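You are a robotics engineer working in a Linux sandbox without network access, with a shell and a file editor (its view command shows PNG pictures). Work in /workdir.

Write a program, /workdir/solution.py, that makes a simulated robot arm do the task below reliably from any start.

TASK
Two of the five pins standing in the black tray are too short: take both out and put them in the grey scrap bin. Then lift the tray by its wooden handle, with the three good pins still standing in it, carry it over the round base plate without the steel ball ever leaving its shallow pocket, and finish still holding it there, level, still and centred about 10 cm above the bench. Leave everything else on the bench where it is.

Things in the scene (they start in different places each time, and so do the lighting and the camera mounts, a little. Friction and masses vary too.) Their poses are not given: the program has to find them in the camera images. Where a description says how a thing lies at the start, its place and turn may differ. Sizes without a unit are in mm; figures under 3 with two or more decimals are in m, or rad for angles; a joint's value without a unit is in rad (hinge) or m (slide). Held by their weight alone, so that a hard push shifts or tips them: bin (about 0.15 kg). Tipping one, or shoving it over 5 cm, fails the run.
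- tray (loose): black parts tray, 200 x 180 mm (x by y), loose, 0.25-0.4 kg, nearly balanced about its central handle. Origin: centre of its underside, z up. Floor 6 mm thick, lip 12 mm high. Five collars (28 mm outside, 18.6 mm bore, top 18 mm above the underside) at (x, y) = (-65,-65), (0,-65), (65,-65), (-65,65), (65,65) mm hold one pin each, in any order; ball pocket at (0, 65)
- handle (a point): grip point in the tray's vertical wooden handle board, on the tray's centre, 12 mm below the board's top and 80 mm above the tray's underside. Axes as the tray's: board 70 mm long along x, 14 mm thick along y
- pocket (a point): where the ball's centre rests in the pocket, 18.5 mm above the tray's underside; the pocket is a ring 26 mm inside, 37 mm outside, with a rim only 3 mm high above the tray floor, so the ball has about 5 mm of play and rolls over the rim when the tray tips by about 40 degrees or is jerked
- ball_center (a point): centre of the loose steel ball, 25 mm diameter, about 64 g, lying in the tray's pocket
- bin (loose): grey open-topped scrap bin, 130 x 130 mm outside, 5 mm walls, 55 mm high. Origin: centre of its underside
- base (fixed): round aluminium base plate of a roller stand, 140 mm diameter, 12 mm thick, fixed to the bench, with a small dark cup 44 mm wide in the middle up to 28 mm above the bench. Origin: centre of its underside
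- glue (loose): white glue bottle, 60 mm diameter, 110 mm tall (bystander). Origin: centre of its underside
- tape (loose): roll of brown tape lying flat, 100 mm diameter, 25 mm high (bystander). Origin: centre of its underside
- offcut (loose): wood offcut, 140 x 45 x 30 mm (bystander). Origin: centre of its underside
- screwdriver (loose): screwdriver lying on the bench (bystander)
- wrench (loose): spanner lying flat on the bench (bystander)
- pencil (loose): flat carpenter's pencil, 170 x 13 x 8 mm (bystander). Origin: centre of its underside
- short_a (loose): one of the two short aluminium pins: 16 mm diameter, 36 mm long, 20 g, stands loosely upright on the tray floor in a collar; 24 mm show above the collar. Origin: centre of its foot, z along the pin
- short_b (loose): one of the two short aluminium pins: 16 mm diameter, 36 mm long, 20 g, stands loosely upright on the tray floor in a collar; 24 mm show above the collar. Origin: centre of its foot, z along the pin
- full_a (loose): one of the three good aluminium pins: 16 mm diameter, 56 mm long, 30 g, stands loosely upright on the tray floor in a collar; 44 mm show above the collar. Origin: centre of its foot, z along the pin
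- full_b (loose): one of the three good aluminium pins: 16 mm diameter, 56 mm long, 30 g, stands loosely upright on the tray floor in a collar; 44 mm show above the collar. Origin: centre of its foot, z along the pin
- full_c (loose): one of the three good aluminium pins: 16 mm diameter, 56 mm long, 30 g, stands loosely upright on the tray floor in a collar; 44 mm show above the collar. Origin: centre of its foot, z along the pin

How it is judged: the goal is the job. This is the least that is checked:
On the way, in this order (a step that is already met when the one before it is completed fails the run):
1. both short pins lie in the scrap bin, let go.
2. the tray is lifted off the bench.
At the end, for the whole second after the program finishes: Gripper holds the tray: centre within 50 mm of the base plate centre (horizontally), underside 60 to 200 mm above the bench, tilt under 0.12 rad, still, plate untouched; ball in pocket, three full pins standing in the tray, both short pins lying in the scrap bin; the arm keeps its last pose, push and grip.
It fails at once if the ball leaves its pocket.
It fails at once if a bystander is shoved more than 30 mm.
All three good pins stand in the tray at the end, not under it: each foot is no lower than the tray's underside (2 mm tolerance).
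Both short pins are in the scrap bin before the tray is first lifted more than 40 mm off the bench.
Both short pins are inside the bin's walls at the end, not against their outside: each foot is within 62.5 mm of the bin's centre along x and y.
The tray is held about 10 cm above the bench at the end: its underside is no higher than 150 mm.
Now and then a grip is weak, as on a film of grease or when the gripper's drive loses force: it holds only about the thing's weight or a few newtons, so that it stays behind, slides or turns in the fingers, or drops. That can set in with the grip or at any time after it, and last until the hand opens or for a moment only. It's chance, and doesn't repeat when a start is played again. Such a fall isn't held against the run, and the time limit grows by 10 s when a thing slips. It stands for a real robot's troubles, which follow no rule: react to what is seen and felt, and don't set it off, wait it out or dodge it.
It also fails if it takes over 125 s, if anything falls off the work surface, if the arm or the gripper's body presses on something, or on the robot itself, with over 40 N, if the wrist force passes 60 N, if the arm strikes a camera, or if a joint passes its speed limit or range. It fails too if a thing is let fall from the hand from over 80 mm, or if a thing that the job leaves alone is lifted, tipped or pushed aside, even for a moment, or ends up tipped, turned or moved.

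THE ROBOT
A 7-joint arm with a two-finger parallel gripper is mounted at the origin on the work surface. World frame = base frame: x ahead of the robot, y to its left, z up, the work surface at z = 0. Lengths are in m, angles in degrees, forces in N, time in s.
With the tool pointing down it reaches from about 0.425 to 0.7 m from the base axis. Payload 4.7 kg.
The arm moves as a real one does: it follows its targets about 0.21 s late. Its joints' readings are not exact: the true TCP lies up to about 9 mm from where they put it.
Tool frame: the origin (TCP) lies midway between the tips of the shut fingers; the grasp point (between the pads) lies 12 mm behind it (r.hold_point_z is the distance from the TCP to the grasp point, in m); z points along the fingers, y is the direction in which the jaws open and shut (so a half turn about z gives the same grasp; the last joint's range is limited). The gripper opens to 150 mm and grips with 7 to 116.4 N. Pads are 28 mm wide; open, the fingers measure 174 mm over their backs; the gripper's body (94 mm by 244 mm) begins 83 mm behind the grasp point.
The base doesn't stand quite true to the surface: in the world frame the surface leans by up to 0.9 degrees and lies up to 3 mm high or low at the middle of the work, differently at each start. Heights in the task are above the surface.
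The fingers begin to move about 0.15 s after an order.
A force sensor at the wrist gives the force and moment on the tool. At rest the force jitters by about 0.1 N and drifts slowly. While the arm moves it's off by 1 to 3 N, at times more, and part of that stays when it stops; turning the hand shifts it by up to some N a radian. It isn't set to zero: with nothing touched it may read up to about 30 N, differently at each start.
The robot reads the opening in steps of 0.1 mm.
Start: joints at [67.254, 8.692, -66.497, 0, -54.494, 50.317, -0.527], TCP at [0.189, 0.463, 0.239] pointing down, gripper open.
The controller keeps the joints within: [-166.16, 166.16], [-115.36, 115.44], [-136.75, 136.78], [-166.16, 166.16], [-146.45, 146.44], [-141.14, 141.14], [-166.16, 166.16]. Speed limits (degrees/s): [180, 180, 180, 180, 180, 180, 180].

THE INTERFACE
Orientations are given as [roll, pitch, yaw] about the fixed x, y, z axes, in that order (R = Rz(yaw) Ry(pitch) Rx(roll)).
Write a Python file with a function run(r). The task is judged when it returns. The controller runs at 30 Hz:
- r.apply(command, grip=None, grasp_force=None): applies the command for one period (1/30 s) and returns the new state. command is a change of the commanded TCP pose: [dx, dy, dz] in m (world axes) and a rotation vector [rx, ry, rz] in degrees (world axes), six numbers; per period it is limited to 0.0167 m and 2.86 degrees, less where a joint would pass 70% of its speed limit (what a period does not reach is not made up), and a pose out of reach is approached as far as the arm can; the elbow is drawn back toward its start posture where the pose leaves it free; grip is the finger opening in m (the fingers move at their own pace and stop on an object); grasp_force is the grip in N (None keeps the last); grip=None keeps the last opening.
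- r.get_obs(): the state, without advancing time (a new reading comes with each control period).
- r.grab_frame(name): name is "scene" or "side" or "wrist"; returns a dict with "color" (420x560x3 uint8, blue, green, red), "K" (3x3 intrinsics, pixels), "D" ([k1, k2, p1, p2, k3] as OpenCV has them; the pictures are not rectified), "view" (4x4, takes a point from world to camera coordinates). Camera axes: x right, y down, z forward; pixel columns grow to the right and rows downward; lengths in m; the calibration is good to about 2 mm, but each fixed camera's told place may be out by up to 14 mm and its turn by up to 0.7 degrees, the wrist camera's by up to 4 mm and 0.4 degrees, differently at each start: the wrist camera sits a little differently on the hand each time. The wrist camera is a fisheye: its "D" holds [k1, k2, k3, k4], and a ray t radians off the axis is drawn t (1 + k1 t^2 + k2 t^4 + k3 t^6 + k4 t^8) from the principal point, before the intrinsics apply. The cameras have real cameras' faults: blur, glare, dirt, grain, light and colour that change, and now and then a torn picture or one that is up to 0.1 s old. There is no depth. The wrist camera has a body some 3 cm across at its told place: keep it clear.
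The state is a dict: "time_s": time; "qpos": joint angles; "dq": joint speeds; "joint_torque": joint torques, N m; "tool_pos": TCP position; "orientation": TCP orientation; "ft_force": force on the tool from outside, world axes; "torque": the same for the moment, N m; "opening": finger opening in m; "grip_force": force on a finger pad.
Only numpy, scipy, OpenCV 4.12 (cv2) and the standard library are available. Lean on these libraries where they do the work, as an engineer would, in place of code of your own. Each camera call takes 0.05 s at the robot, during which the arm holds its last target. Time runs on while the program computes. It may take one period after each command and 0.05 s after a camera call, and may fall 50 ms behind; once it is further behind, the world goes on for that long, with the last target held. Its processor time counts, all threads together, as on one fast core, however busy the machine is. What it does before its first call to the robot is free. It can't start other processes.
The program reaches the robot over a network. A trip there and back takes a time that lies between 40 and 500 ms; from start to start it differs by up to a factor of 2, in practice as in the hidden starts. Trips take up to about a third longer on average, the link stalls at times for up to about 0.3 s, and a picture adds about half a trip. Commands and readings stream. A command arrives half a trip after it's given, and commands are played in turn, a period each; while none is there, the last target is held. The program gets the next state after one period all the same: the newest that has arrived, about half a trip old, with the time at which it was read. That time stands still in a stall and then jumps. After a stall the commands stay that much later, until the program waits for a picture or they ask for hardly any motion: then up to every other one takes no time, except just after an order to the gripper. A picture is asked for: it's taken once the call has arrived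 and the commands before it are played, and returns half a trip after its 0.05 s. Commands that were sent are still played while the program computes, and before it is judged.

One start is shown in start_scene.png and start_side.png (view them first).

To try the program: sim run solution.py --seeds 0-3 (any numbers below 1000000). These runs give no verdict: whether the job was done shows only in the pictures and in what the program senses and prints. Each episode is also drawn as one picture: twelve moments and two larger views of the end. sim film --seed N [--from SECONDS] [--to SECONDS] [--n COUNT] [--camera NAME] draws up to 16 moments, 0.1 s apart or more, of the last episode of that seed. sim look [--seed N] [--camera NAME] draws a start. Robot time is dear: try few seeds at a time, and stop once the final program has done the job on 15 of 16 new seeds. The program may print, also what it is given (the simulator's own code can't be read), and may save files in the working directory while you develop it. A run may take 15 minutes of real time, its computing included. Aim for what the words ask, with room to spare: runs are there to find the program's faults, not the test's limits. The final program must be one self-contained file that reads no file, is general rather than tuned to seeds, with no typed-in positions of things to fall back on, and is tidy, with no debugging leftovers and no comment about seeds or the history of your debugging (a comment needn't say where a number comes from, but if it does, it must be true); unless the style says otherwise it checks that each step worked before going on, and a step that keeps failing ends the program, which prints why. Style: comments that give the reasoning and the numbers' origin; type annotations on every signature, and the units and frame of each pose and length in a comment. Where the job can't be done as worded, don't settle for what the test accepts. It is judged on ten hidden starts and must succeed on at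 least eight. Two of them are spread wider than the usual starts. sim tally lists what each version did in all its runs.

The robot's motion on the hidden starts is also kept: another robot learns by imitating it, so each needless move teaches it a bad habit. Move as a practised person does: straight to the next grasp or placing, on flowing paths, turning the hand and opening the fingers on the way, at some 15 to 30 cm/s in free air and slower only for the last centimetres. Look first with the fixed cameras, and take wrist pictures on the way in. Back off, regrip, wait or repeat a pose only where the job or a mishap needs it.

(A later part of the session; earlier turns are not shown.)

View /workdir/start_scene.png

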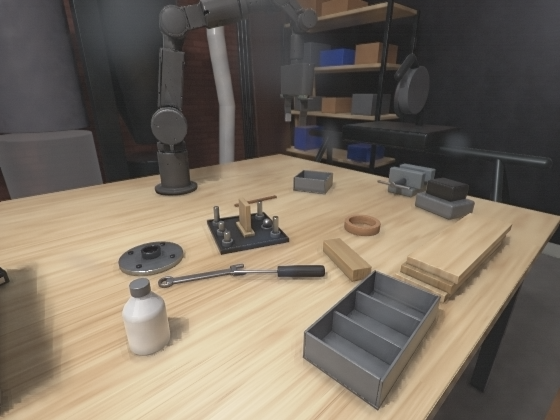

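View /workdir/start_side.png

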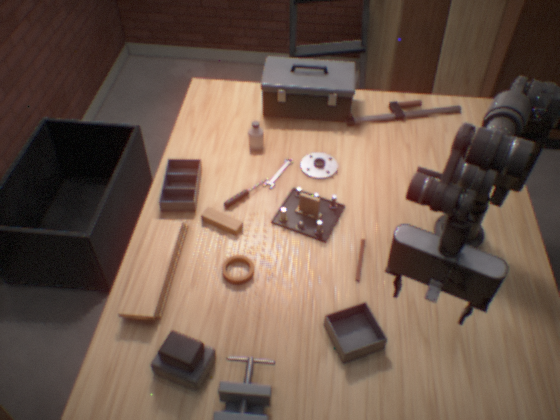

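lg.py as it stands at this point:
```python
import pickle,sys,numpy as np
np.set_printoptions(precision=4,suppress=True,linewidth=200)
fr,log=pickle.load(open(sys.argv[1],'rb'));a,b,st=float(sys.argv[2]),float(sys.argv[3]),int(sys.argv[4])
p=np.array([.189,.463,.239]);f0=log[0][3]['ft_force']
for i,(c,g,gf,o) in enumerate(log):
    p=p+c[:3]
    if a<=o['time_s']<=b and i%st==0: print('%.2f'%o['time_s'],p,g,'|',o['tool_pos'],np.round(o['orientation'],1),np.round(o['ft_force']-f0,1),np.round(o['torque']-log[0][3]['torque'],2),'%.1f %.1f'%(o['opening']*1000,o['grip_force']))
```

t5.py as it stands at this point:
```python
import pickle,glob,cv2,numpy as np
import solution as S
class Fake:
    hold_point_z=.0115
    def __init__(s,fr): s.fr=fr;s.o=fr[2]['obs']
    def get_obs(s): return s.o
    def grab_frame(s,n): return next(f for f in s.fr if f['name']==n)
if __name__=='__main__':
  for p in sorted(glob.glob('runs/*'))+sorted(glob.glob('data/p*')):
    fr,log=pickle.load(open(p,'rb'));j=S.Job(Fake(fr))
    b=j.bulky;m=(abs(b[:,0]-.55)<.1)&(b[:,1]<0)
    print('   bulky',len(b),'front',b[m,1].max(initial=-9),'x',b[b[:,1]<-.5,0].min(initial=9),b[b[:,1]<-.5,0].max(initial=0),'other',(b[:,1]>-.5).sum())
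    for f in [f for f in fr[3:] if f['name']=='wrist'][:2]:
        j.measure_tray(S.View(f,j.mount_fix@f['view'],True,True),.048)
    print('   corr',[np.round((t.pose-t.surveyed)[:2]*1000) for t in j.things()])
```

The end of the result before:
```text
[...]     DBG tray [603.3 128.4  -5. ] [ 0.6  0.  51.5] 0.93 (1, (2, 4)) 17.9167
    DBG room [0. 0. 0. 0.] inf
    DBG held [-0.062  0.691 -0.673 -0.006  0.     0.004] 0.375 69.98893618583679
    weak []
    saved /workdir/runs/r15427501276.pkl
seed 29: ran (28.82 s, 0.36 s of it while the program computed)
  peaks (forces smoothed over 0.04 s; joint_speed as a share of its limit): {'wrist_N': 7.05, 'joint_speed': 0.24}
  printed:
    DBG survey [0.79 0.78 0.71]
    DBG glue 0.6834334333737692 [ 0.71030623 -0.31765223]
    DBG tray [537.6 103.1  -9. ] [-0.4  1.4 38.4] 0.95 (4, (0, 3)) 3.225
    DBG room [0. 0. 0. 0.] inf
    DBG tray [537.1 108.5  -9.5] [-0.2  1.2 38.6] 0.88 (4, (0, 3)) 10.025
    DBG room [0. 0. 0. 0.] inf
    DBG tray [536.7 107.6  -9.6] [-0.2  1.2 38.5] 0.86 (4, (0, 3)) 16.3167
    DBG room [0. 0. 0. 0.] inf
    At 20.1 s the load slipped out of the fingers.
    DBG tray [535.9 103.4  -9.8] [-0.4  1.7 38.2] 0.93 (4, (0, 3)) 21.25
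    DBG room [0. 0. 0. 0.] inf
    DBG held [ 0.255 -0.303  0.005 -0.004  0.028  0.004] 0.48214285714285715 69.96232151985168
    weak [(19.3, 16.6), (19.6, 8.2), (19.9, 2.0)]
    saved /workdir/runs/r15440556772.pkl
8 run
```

```bash
cd /workdir; python lg.py runs/r15440556772.pkl 18.8 21 2; python lg.py runs/r15392997567.pkl 19.5 26 4 | cut -c1-170; cat > t6.py <<'E'
import sys,io,contextlib
from t5 import *
out=[]
for p in sys.argv[1:]:
    fr,log=pickle.load(open(p,'rb'));W=[f for f in fr if f['name']=='wrist']
    out.append(np.hstack([cv2.resize(f['color'][60:260,170:410] if i else f['color'][40:240,200:440],None,fx=2,fy=2,interpolation=cv2.INTER_CUBIC) for i,f in enumerate([W[1],W[2],W[3],W[4]])]))
cv2.imwrite('m.png',np.vstack(out))
E
python t6.py runs/r15390349315.pkl runs/r15392997567.pkl runs/r15393008808.pkl runs/r15427159014.pkl
```

View /workdir/m.png

```text
18.83 [0.5374 0.1072 0.0575] 0.0 | [0.5367 0.1042 0.0595] [ 179.9   -0.2 -141.8] [-0.1 -0.6 -0.1] [ 0.02  0.02 -0.03] 38.0 0.0
18.92 [0.5374 0.1072 0.0581] 0.0 | [0.5375 0.1047 0.0586] [-180.    -0.1 -141.7] [-0.  -1.   0.9] [-0.06  0.03 -0.02] 38.0 0.0
18.98 [0.5374 0.1072 0.0595] 0.0 | [0.5375 0.1053 0.058 ] [-180.    -0.1 -141.7] [ 0.2 -0.8  0.3] [-0.06  0.05 -0.  ] 31.9 0.0
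19.06 [0.5374 0.1072 0.0622] 0.0 | [0.5375 0.1058 0.0576] [-180.    -0.1 -141.6] [ 0.2 -0.1  0.4] [-0.06  0.05 -0.02] 17.6 0.0
19.11 [0.5374 0.1072 0.0663] 0.0 | [0.5375 0.1061 0.0576] [-180.    -0.1 -141.6] [-0.1 -1.2  1.3] [-0.54 -0.1  -0.04] 13.8 70.0
19.18 [0.5374 0.1072 0.0718] 0.0 | [0.5374 0.1061 0.0575] [-180.    -0.1 -141.6] [-0.9 -1.8  2.6] [-0.6   0.06 -0.05] 13.8 70.0
19.26 [0.5374 0.1072 0.0786] 0.0 | [0.5375 0.1061 0.0575] [-179.9   -0.1 -141.6] [-1.2 -2.   3.4] [-0.61  0.17 -0.03] 13.8 70.0
19.32 [0.5374 0.1073 0.0864] 0.0 | [0.5376 0.1062 0.0575] [-179.9   -0.  -141.7] [-0.3 -1.4  2.3] [-0.52 -0.05 -0.04] 14.0 16.6
19.39 [0.5372 0.1082 0.0947] 0.0 | [0.5377 0.1063 0.0574] [-179.9   -0.  -141.6] [ 0.2 -1.7  1.1] [-0.42 -0.09 -0.04] 14.0 8.5
19.41 [0.5368 0.1104 0.1032] 0.0 | [0.5377 0.1063 0.0574] [-179.9   -0.  -141.7] [ 0.2 -1.8  1.2] [-0.43 -0.11 -0.05] 14.0 8.3
19.48 [0.536  0.1145 0.1117] 0.0 | [0.5377 0.1063 0.0574] [-179.9   -0.  -141.7] [ 0.4 -1.7  1.1] [-0.42 -0.09 -0.03] 14.0 8.2
19.57 [0.5348 0.1207 0.1201] 0.0 | [0.5376 0.1067 0.0575] [-180.    -0.  -141.6] [ 0.3 -2.  -1.1] [-0.33 -0.16 -0.04] 14.0 8.2
19.66 [0.5332 0.129  0.1285] 0.0 | [0.537  0.1072 0.0613] [ 179.9   -0.1 -141.6] [ 0.6 -1.6 -1.6] [-0.26 -0.17 -0.02] 14.1 8.2
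19.72 [0.5312 0.1391 0.1363] 0.0 | [0.5368 0.1072 0.0676] [ 179.9   -0.1 -141.6] [-0.4 -1.  -1.6] [-0.14 -0.06 -0.03] 14.0 8.2
19.76 [0.529  0.1506 0.143 ] 0.0 | [0.5371 0.1075 0.0728] [ 179.9   -0.1 -141.6] [-0.5 -0.9 -1.2] [-0.12 -0.05 -0.02] 14.0 8.2
19.85 [0.5266 0.1629 0.1486] 0.0 | [0.5378 0.1081 0.085 ] [ 180.     0.  -141.5] [-0.1 -0.7 -0.3] [-0.55 -0.29 -0.04] 12.6 2.0
19.92 [0.5244 0.1746 0.1527] 0.0 | [0.5375 0.1099 0.0941] [ 180.     0.  -141.5] [ 0.2 -1.2  0.3] [ 0.01  0.03 -0.02] 3.1 0.0
19.98 [0.5227 0.1831 0.1558] 0.0 | [0.5366 0.1123 0.1018] [ 180.    -0.  -141.5] [-0.1 -1.8  0.1] [-0.12  0.01 -0.02] 0.9 0.0
20.01 [0.5217 0.1885 0.1577] 0.0 | [0.5358 0.1142 0.1062] [ 179.9   -0.1 -141.5] [-0.1 -2.3 -0.5] [-0.11 -0.01 -0.01] 0.5 0.0
20.12 [0.5212 0.1908 0.1586] 0.0 | [0.5324 0.1235 0.1201] [ 179.8   -0.3 -141.5] [-1.2 -1.5 -0.1] [-0.1   0.01 -0.03] 0.4 0.0
20.18 [0.5212 0.1908 0.1586] 0.038 | [0.5311 0.132  0.128 ] [ 179.9   -0.3 -141.5] [-0.8 -0.4  0.4] [-0.1   0.03 -0.02] 0.4 0.0
20.25 [0.5199 0.191  0.1583] 0.038 | [0.53   0.1421 0.1355] [ 179.9   -0.1 -141.5] [ 0.4 -1.4  1.5] [-0.07  0.01 -0.03] 0.4 0.0
20.32 [0.5152 0.1914 0.1574] 0.038 | [0.5283 0.1532 0.142 ] [ 179.9   -0.1 -141.5] [-1.  -1.4 -0.8] [-0.03  0.01 -0.02] 0.4 0.0
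20.38 [0.506  0.1922 0.1555] 0.038 | [0.5263 0.1643 0.1479] [ 180.     0.  -141.5] [ 0.8 -0.   0.5] [ 0.01  0.05 -0.01] 0.4 0.0
20.45 [0.4922 0.1934 0.1527] 0.038 | [0.5247 0.1743 0.1532] [-180.     0.2 -141.4] [ 0.2 -1.5  1.2] [ 0.02  0.03 -0.02] 0.4 0.0
20.52 [0.475  0.1949 0.1492] 0.038 | [0.5227 0.1842 0.1575] [-179.9    0.3 -141.2] [-0.7 -0.7  1.6] [ 0.01  0.07 -0.02] 0.4 0.0
20.56 [0.4565 0.1965 0.1454] 0.038 | [0.5218 0.1881 0.1585] [-179.9    0.3 -141. ] [ 0.6 -0.5  1.4] [ 0.02  0.03 -0.04] 0.4 0.0
20.61 [0.438  0.1982 0.1416] 0.038 | [0.5201 0.1932 0.159 ] [-180.     0.3 -140.8] [-1.3  5.1  0.4] [0.55 0.23 0.  ] 0.4 0.0
20.72 [0.4195 0.1998 0.1378] 0.038 | [0.5196 0.1916 0.1587] [ 180.     0.1 -141.3] [-0.1 -1.2 -0.4] [-0.05  0.04 -0.02] 12.5 0.0
20.77 [0.4023 0.2013 0.1343] 0.038 | [0.5198 0.19   0.1586] [ 180.     0.1 -141.6] [ 0.2 -0.2  1.1] [ 0.06  0.01 -0.01] 22.6 0.0
20.82 [0.3885 0.2025 0.1315] 0.038 | [0.5198 0.1876 0.1574] [-179.7    0.5 -142. ] [ 4.7 -0.7  1. ] [-0.03 -0.38 -0.04] 33.0 0.0
20.92 [0.3792 0.2033 0.1297] 0.038 | [0.5062 0.1893 0.1549] [-179.7    0.4 -142.1] [ 1.6 -1.7  0.1] [-0.15 -0.08 -0.04] 37.3 0.0
20.98 [0.3746 0.2037 0.1287] 0.038 | [0.4941 0.1923 0.1526] [-179.9    0.4 -142. ] [ 0.9 -2.3  0.3] [-0.24 -0.13 -0.02] 37.8 0.0
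19.52 [ 0.5234 -0.0578  0.0609] 0.0 | [ 0.5235 -0.0582  0.0619] [179.9   0.  149.5] [-0.1 -0.9  0.3] [ 0.05  0.02 -0.34] 34.4 0.0
19.62 [ 0.5234 -0.0578  0.0651] 0.0 | [ 0.5236 -0.0586  0.0608] [179.9   0.  149.4] [0.1 1.3 2.1] [ 0.31 -0.09 -0.31] 14.2 1.6
19.77 [ 0.5234 -0.0578  0.0747] 0.0 | [ 0.5236 -0.0588  0.0608] [180.    0.  149.4] [-0.4 -1.   1.6] [-0.34  0.37 -0.32] 13.8 69.9
19.91 [ 0.5234 -0.0577  0.0892] 0.0 | [ 0.5236 -0.0587  0.0608] [180.    0.1 149.4] [-0.7 -1.2  4.1] [-0.44  0.44 -0.35] 13.8 70.0
20.04 [ 0.5233 -0.0547  0.106 ] 0.0 | [ 0.5236 -0.0587  0.0608] [180.    0.1 149.4] [-0.5 -1.3  3.6] [-0.43  0.35 -0.34] 13.8 70.0
20.19 [ 0.5228 -0.0446  0.123 ] 0.0 | [ 0.5226 -0.0588  0.0621] [-179.9   -0.1  149.6] [ 0.3 -0.8 -7.2] [ 0.06 -0.25 -0.35] 13.8 69.9
20.32 [ 0.5221 -0.0263  0.1391] 0.0 | [ 0.5182 -0.0591  0.0752] [-179.6   -0.8  149.4] [-2.3 -1.8 -5.9] [ 0.01  0.32 -0.33] 13.8 69.9
20.43 [ 0.5211 -0.0024  0.1514] 0.0 | [ 0.5218 -0.0597  0.0914] [-179.8   -0.2  149.2] [-0.  -3.  -3.3] [-0.31 -0.01 -0.33] 13.8 69.9
20.57 [0.5201 0.0225 0.1582] 0.0 | [ 0.5247 -0.0516  0.1108] [179.9   0.2 149.4] [-0.1 -2.5 -4.2] [-0.25 -0.04 -0.35] 13.8 69.9
20.70 [0.519  0.0475 0.1602] 0.0 | [ 0.5235 -0.0382  0.1268] [180.    0.1 149.4] [-1.2 -2.2 -4.1] [-0.09  0.03 -0.33] 13.8 69.9
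20.85 [0.518  0.0724 0.1603] 0.0 | [ 0.5224 -0.0151  0.1431] [180.    0.  149.5] [-0.8 -1.5 -3.4] [-0.01  0.01 -0.32] 13.8 69.9
20.98 [0.5169 0.0974 0.1603] 0.0 | [0.5215 0.0087 0.1529] [180.    0.1 149.6] [-0.  -1.6 -3.4] [ 0.02  0.01 -0.32] 13.8 69.9
21.11 [0.5159 0.1224 0.1603] 0.0 | [0.5203 0.0318 0.1576] [180.    0.  149.6] [-0.3 -0.3 -3.7] [-0.    0.01 -0.34] 13.8 69.9
21.26 [0.5149 0.1473 0.1603] 0.0 | [0.5186 0.0597 0.1609] [179.9   0.1 149.6] [-0.6 -2.  -5.2] [ 0.    0.02 -0.31] 13.8 69.9
21.38 [0.5139 0.1711 0.1603] 0.0 | [0.5166 0.0829 0.1636] [179.9   0.1 149.6] [-0.5 -1.6 -3.9] [-0.    0.02 -0.33] 13.8 69.9
21.52 [0.5131 0.1894 0.1603] 0.0 | [0.5132 0.1089 0.1636] [-179.9   -0.1  149.6] [ 0.4 -1.4 -4.2] [-0.01  0.01 -0.33] 13.8 69.9
21.65 [0.5127 0.1995 0.1603] 0.0 | [0.5118 0.132  0.1636] [-179.8   -0.2  149.6] [-0.7 -1.8 -4.8] [ 0.02 -0.01 -0.32] 13.8 69.9
21.78 [0.5126 0.2026 0.1603] 0.0 | [0.5108 0.1561 0.1637] [-179.9   -0.1  149.6] [ 0.2 -0.8 -4.7] [ 0.06 -0.01 -0.32] 13.8 69.9
21.89 [0.5126 0.2027 0.1603] 0.0 | [0.5107 0.1739 0.1633] [-179.9   -0.1  149.7] [-0.4 -1.8 -3.7] [ 0.04  0.02 -0.33] 13.8 69.9
22.05 [0.5126 0.2027 0.1603] 0.0 | [0.5102 0.1955 0.1614] [-180.   -0.  150.] [-0.1 -0.8 -4.3] [ 0.06 -0.02 -0.33] 13.8 69.9
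22.58 [0.5126 0.2027 0.1603] 0.0 | [0.5139 0.1985 0.1598] [-180.    -0.   149.1] [-0.5 -2.  -4.1] [-0.19 -0.06 -0.34] 13.8 69.9
22.72 [0.5126 0.2027 0.1607] 0.0 | [0.5131 0.2008 0.1598] [-180.    -0.   149.3] [-0.8 -1.  -4.4] [ 0.02  0.02 -0.32] 13.8 69.9
22.85 [0.5126 0.2027 0.1618] 0.0 | [0.5127 0.2018 0.1598] [-180.    -0.   149.4] [-0.9 -1.2 -4.3] [-0.    0.01 -0.33] 13.8 69.9
22.96 [0.5126 0.2027 0.1637] 0.0 | [0.5126 0.2023 0.1598] [-180.    -0.   149.5] [-0.7 -0.7 -4.5] [ 0.01  0.01 -0.35] 13.8 69.9
23.11 [0.5126 0.2027 0.1657] 0.0 | [0.513  0.2024 0.1601] [180.    0.  149.4] [-0.5 -1.2 -4.6] [-0.01  0.01 -0.33] 13.8 69.9
23.25 [0.5126 0.2027 0.1673] 0.0 | [0.5131 0.2024 0.161 ] [-180.    -0.   149.5] [-0.5 -1.2 -4.6] [-0.02  0.01 -0.33] 13.8 69.9
23.35 [0.5126 0.2027 0.168 ] 0.0 | [0.5133 0.2025 0.1622] [-180.    -0.   149.5] [-0.3 -1.2 -4.2] [-0.02 -0.   -0.33] 13.8 69.9
23.50 [0.5126 0.2027 0.1681] 0.0 | [0.5137 0.2031 0.1644] [180.   -0.  149.6] [-0.3 -1.4 -4.2] [-0.07  0.01 -0.32] 13.8 69.9
23.63 [0.5126 0.2027 0.1681] 0.0 | [0.5135 0.2039 0.1661] [179.9  -0.2 149.6] [-0.4 -0.4 -4.2] [-0.   -0.01 -0.33] 13.8 69.9
```

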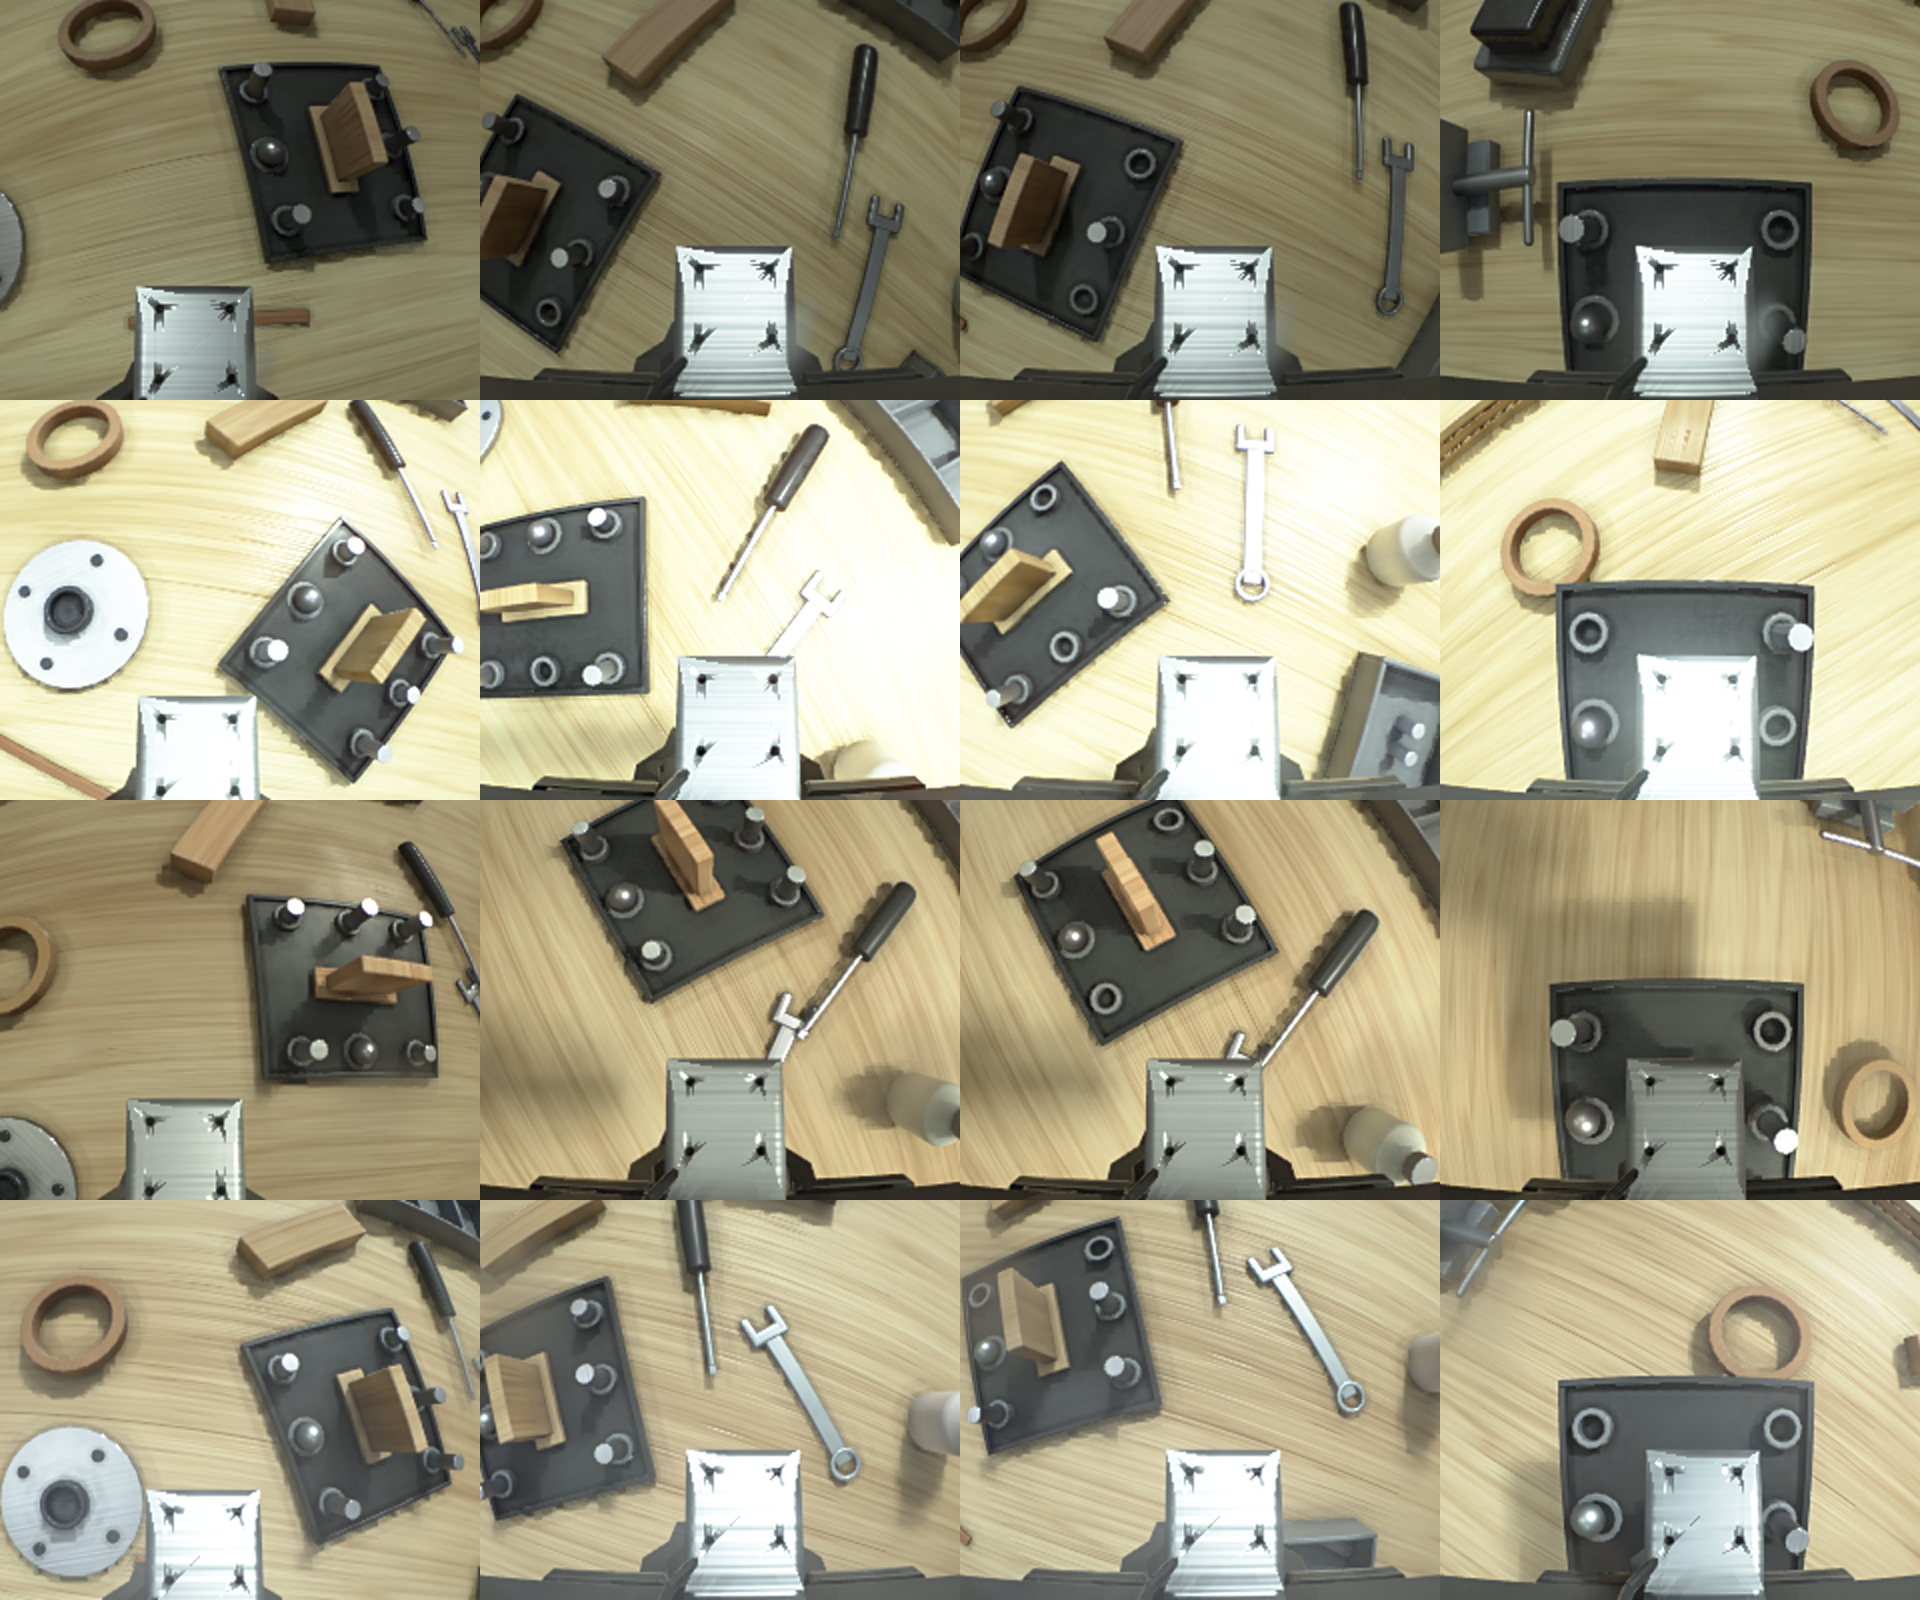

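```bash
cd /workdir; cat > t7.py <<'E'
import sys,io,contextlib
from t5 import *
def draw(im,v,shape,pose,col,s,o):
    for p in v.trace(shape,pose)[1]: cv2.circle(im,tuple(int(a) for a in ((p-o+.5)*s-.5)*16),16,col,-1,cv2.LINE_AA,4)
out=[]
files=sorted(glob.glob('runs/*'))+sorted(glob.glob('data/p*'))
for n,p in enumerate(files):
    fr,log=pickle.load(open(p,'rb'));W=[f for f in fr if f['name']=='wrist']
    buf=io.StringIO()
    with contextlib.redirect_stdout(buf):
        j=S.Job(Fake(fr));f=W[1];v=S.View(f,j.mount_fix@f['view'],True,True);ok=j.measure_tray(v,.048)
    lay=max(j.evidence,key=j.evidence.get)
    pose=j.tray.copy();pose[:3]=v.eye+(pose[:3]-v.eye)/S.RANGE_SCALE
    print(n,p[-10:],[l for l in buf.getvalue().split('\n') if 'tray' in l][0][9:],[round(j.certainty(s),2) for s in lay[1]],'dist %.3f'%np.linalg.norm(v.eye[:2]-pose[:2]))
    if str(n) in sys.argv[1:]:
        c=v.project(pose[None,:3]+[0,0,.03])[0].astype(int);o=np.clip(c-75,0,None)
        im=cv2.resize(f['color'][o[1]:o[1]+150,o[0]:o[0]+150],None,fx=4,fy=4,interpolation=cv2.INTER_CUBIC)
        draw(im,v,S.loaded_tray(j.pins()),pose,(0,0,255),4,o);out.append(im)
if out:
    out+=[out[0]*0]*(-len(out)%3);cv2.imwrite('m.png',np.vstack([np.hstack(out[i:i+3]) for i in range(0,len(out),3)]))
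E
python t7.py 4 7 9 10 13 17
```

View /workdir/m.png

```text
0 787859.pkl [519.2  41.6  -5.5] [-1.   1.6 -0.6] 0.95 (4, (0, 2)) 1.5833 [0.32, 0.37] dist 0.187
1 900199.pkl [521.1 -61.7  -5.6] [  1.1  -0.7 149.5] 0.95 (1, (0, 4)) 1.2 [1.15, 0.8] dist 0.169
2 109018.pkl [522.1 -32.3  -7.9] [ 0.4  0.2 96.7] 0.86 (4, (1, 5)) 1.475 [0.78, 1.28] dist 0.175
3 022983.pkl [568.5  31.6 -10.1] [  1.4  -0.3 134.5] 0.92 (4, (0, 3)) 1.2583 [1.21, 1.17] dist 0.176
4 349315.pkl [519.3  41.6  -5.5] [-0.9  1.5 -0.6] 0.95 (4, (0, 2)) 1.6167 [0.39, 0.46] dist 0.186
5 181845.pkl [574.1  -0.7  -9. ] [ 0.4  0.2 14.4] 0.95 (1, (0, 5)) 1.15 [0.8, 1.34] dist 0.168
6 997567.pkl [521.2 -61.7  -5.5] [  1.1  -0.7 149.5] 0.95 (1, (0, 4)) 1.2167 [1.15, 0.82] dist 0.169
7 008808.pkl [604.  -51.9  -8. ] [ 1.4 -0.2 91.7] 0.69 (4, (2, 5)) 1.2583 [1.06, 0.27] dist 0.188
8 085516.pkl [573.6   2.  -11.8] [ 0.4  1.  35.3] 0.98 (1, (2, 4)) 1.8417 [0.64, 0.8] dist 0.176
9 159014.pkl [610.9  -7.8  -6.2] [ 0.4  0.8 30.1] 0.76 (4, (2, 5)) 1.8 [0.53, 1.15] dist 0.185
10 501276.pkl [604.9 125.2  -6.3] [ 0.2  0.3 51. ] 0.85 (1, (2, 4)) 1.45 [0.79, 0.69] dist 0.177
11 556772.pkl [537.6 103.1  -9. ] [-0.4  1.4 38.4] 0.95 (4, (0, 3)) 1.5667 [0.68, 1.09] dist 0.184
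12 a/p000.pkl [529.2  84.2  -6. ] [ -0.   -0.7 166.2] 0.71 (1, (4, 5)) 1.425 [0.39, 0.39] dist 0.084
13 a/p001.pkl [ 568.6 -104.8   -6.6] [ 0.7  1.  40.3] 0.96 (4, (2, 5)) 1.0833 [0.33, 0.7] dist 0.272
14 706135.pkl [583.3 -11.   -8.6] [  0.8  -0.7 115.5] 0.95 (4, (2, 5)) 1.15 [1.33, 1.25] dist 0.186
15 508266.pkl [528.8  79.2  -9.6] [ 0.5  0.4 34.8] 0.83 (4, (0, 1)) 1.3833 [0.89, 0.5] dist 0.083
16 062592.pkl [481.3 -34.2  -7.3] [-0.4  0.2 -1.9] 0.89 (4, (0, 2)) 1.2417 [0.77, 0.72] dist 0.200
17 292610.pkl [541.2 -90.5  -6.7] [ 0.4  1.3 12.2] 0.94 (4, (0, 2)) 0.95 [0.1, 0.15] dist 0.254
18 464001.pkl [528.5 -86.7  -9.2] [  0.9  -0.9 140.5] 0.95 (1, (2, 5)) 1.3333 [1.08, 0.64] dist 0.242
19 168018.pkl [576.3 -77.4  -9.5] [-0.6  0.2  2. ] 0.97 (1, (0, 3)) 1.1667 [0.46, 1.04] dist 0.246
20 418097.pkl [588.4  -7.6  -8.5] [  1.2   0.  122.3] 0.92 (4, (0, 1)) 1.5333 [1.1, 0.87] dist 0.185
21 512471.pkl [559.6 -62.5  -9. ] [ 0.   0.1 48.4] 0.84 (1, (2, 3)) 1.5917 [0.78, 1.04] dist 0.232
22 435907.pkl [602.9  13.9  -9.8] [  0.9  -0.8 151.6] 0.97 (1, (3, 4)) 1.2583 [1.48, 0.91] dist 0.168
23 618698.pkl [ 474.6 -123.6   -7.4] [  0.5  -0.5 160.1] 0.97 (4, (0, 2)) 1.2167 [0.63, 0.61] dist 0.288
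24 630968.pkl [500.8  20.5 -10.2] [ 1.1 -0.8 77.5] 0.68 (1, (0, 5)) 1.0167 [1.21, 0.55] dist 0.138
25 834934.pkl [568.5  11.   -6.4] [-0.3  1.1 14.8] 0.89 (1, (0, 2)) 1.4167 [1.37, 1.21] dist 0.155
```

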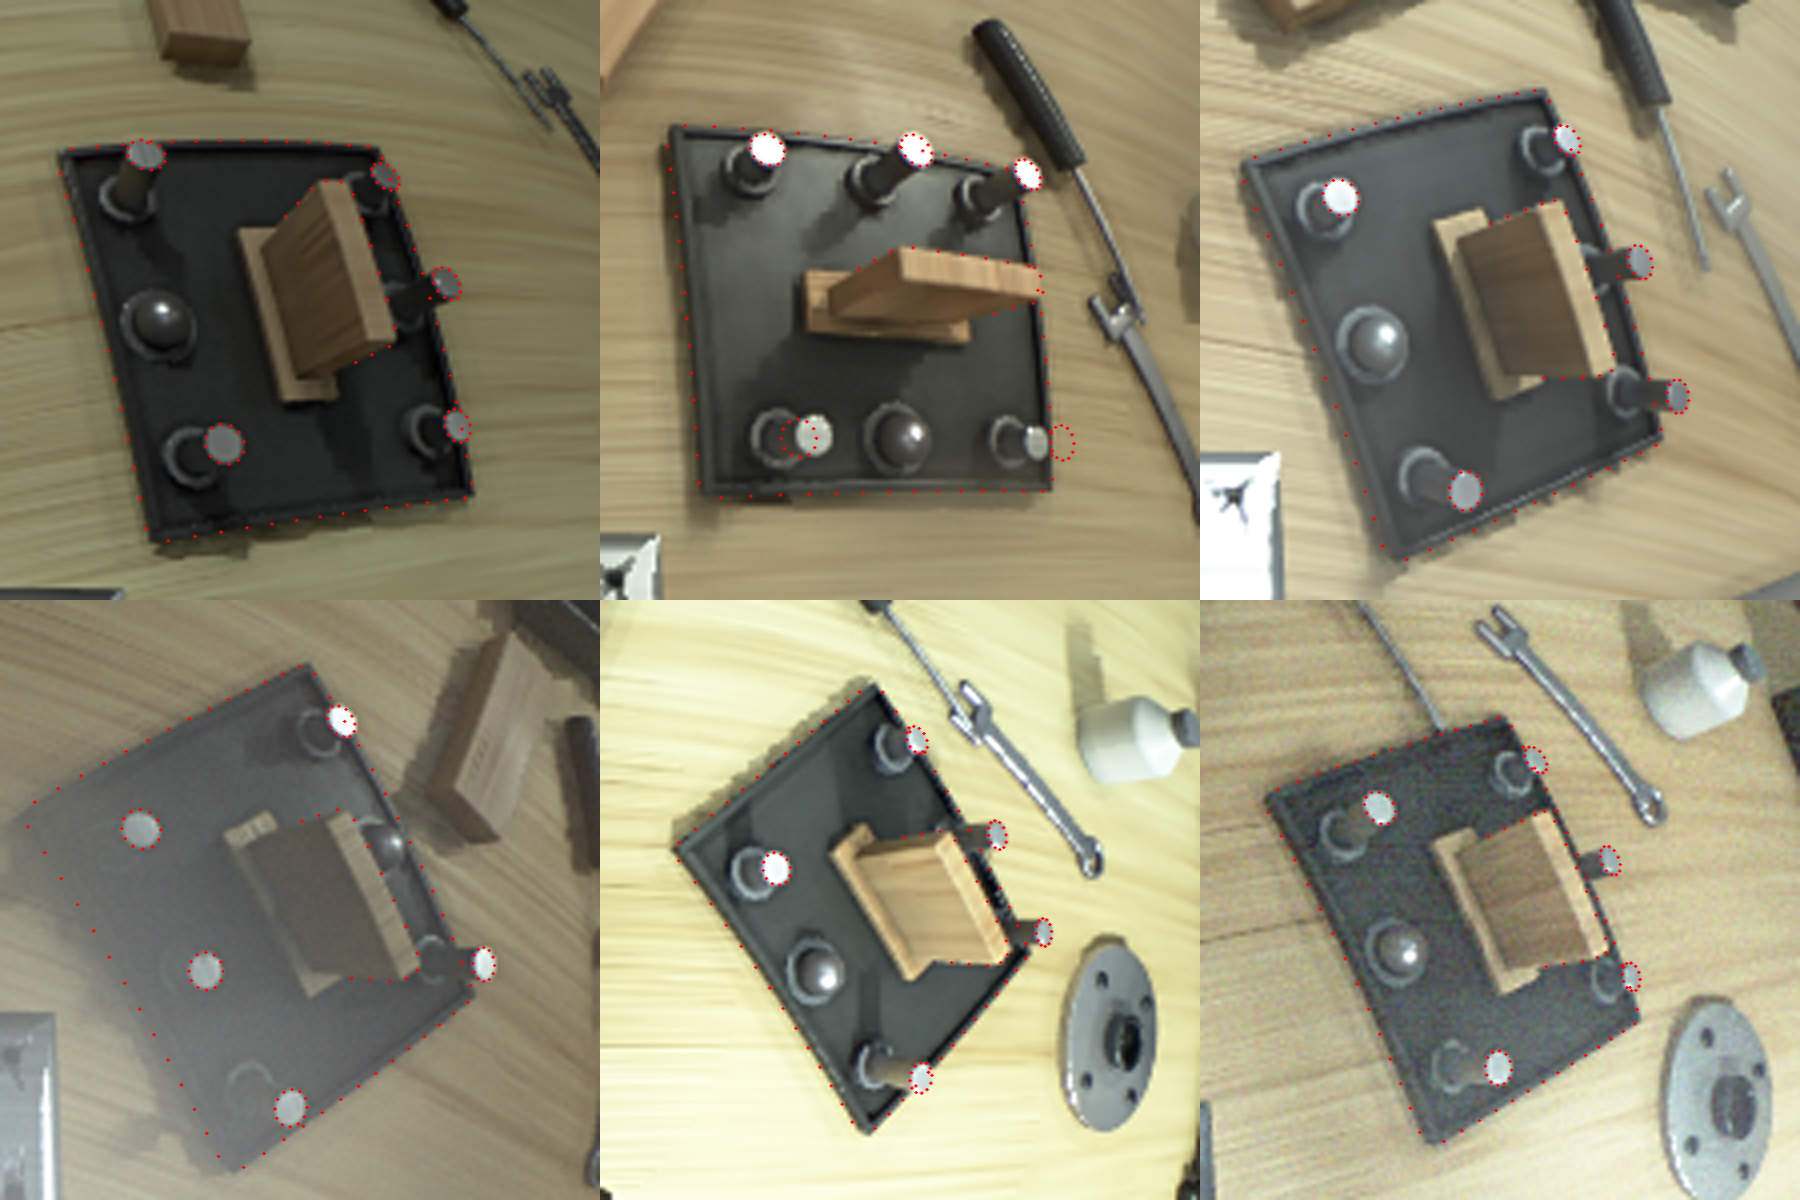

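```bash
cd /workdir; cat > t8.py <<'E'
from t5 import *
np.set_printoptions(precision=3,suppress=True,linewidth=200)
fr,log=pickle.load(open('runs/r15393008808.pkl','rb'));W=[f for f in fr if f['name']=='wrist']
j=S.Job(Fake(fr));f=W[1];v=S.View(f,j.mount_fix@f['view'],True,True)
of=v.fit
def fit(*a,**k):
    r=of(*a,**k);print('fit',a[1],r);return r
v.fit=fit
od=v.disc_scores
def ds(c,s):
    r=od(c,s);print(c,round(r.max(),2),s[r.argmax()]*1000,round(r[len(r)//2],2));return r
v.disc_scores=ds
j.measure_tray(v,.048)
E
python t8.py
```

```text
DBG survey [0.71 0.84 0.68]
DBG glue 0.5241813361644745 [ 0.706 -0.343]
DBG cal [1.5 2.3 0.5] 0.9833333333333333
fit [ 0.601 -0.047  0.     0.     0.     1.641] (array([ 0.603, -0.046, -0.002,  0.004, -0.   ,  1.632]), 0.6142857142857143)
[ 0.672 -0.107  0.04 ] 0.34 [-3.993 -0.504 -5.   ] 0.06
[ 0.672 -0.107  0.06 ] 0.67 [  2.014 -10.008 -10.   ] 0.34
[ 0.668 -0.042  0.04 ] 0.55 [  1.014  -6.008 -10.   ] 0.28
[ 0.668 -0.042  0.06 ] 0.71 [ 2.007 -6.504 -5.   ] 0.34
[0.664 0.023 0.04 ] 0.78 [  6.014  -9.008 -10.   ] -0.1
[0.664 0.023 0.06 ] 0.74 [ -2.986  -2.008 -10.   ] -0.32
[ 0.542 -0.115  0.041] 0.6 [  0.014  -8.008 -10.   ] 0.58
[ 0.542 -0.115  0.061] 0.24 [-5.014  6.008 10.   ] 0.14
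[ 0.538 -0.05   0.041] 0.22 [-7.014  0.008 10.   ] -0.29
[ 0.538 -0.05   0.061] 0.23 [0.993 6.504 5.   ] 0.14
[0.534 0.015 0.041] 0.59 [  6.014 -10.008 -10.   ] -0.06
[0.534 0.015 0.061] 0.83 [  6.014  -5.008 -10.   ] -0.1
fit [ 0.608 -0.056 -0.012  0.004 -0.     1.632] (array([ 0.604, -0.052, -0.008,  0.024, -0.004,  1.6  ]), 0.6923076923076923)
DBG tray [604.  -51.9  -8. ] [ 1.4 -0.2 91.7] 0.69 (4, (2, 5)) 1.2583
fit [ 0.471 -0.423 -0.005  0.     0.     1.128] (array([ 0.47 , -0.423, -0.002,  0.   ,  0.001,  1.135]), 0.7166666666666667)
fit [ 0.709 -0.347 -0.005  0.     0.     0.1  ] (array([ 0.71 , -0.355, -0.007, -0.   ,  0.   ,  0.098]), 0.7631578947368421)
DBG   [([0.47, -0.423], 0.013), ([0.424, 0.286], 0.008), ([0.71, -0.355], 0.012)] [1.06, 0.27]
```

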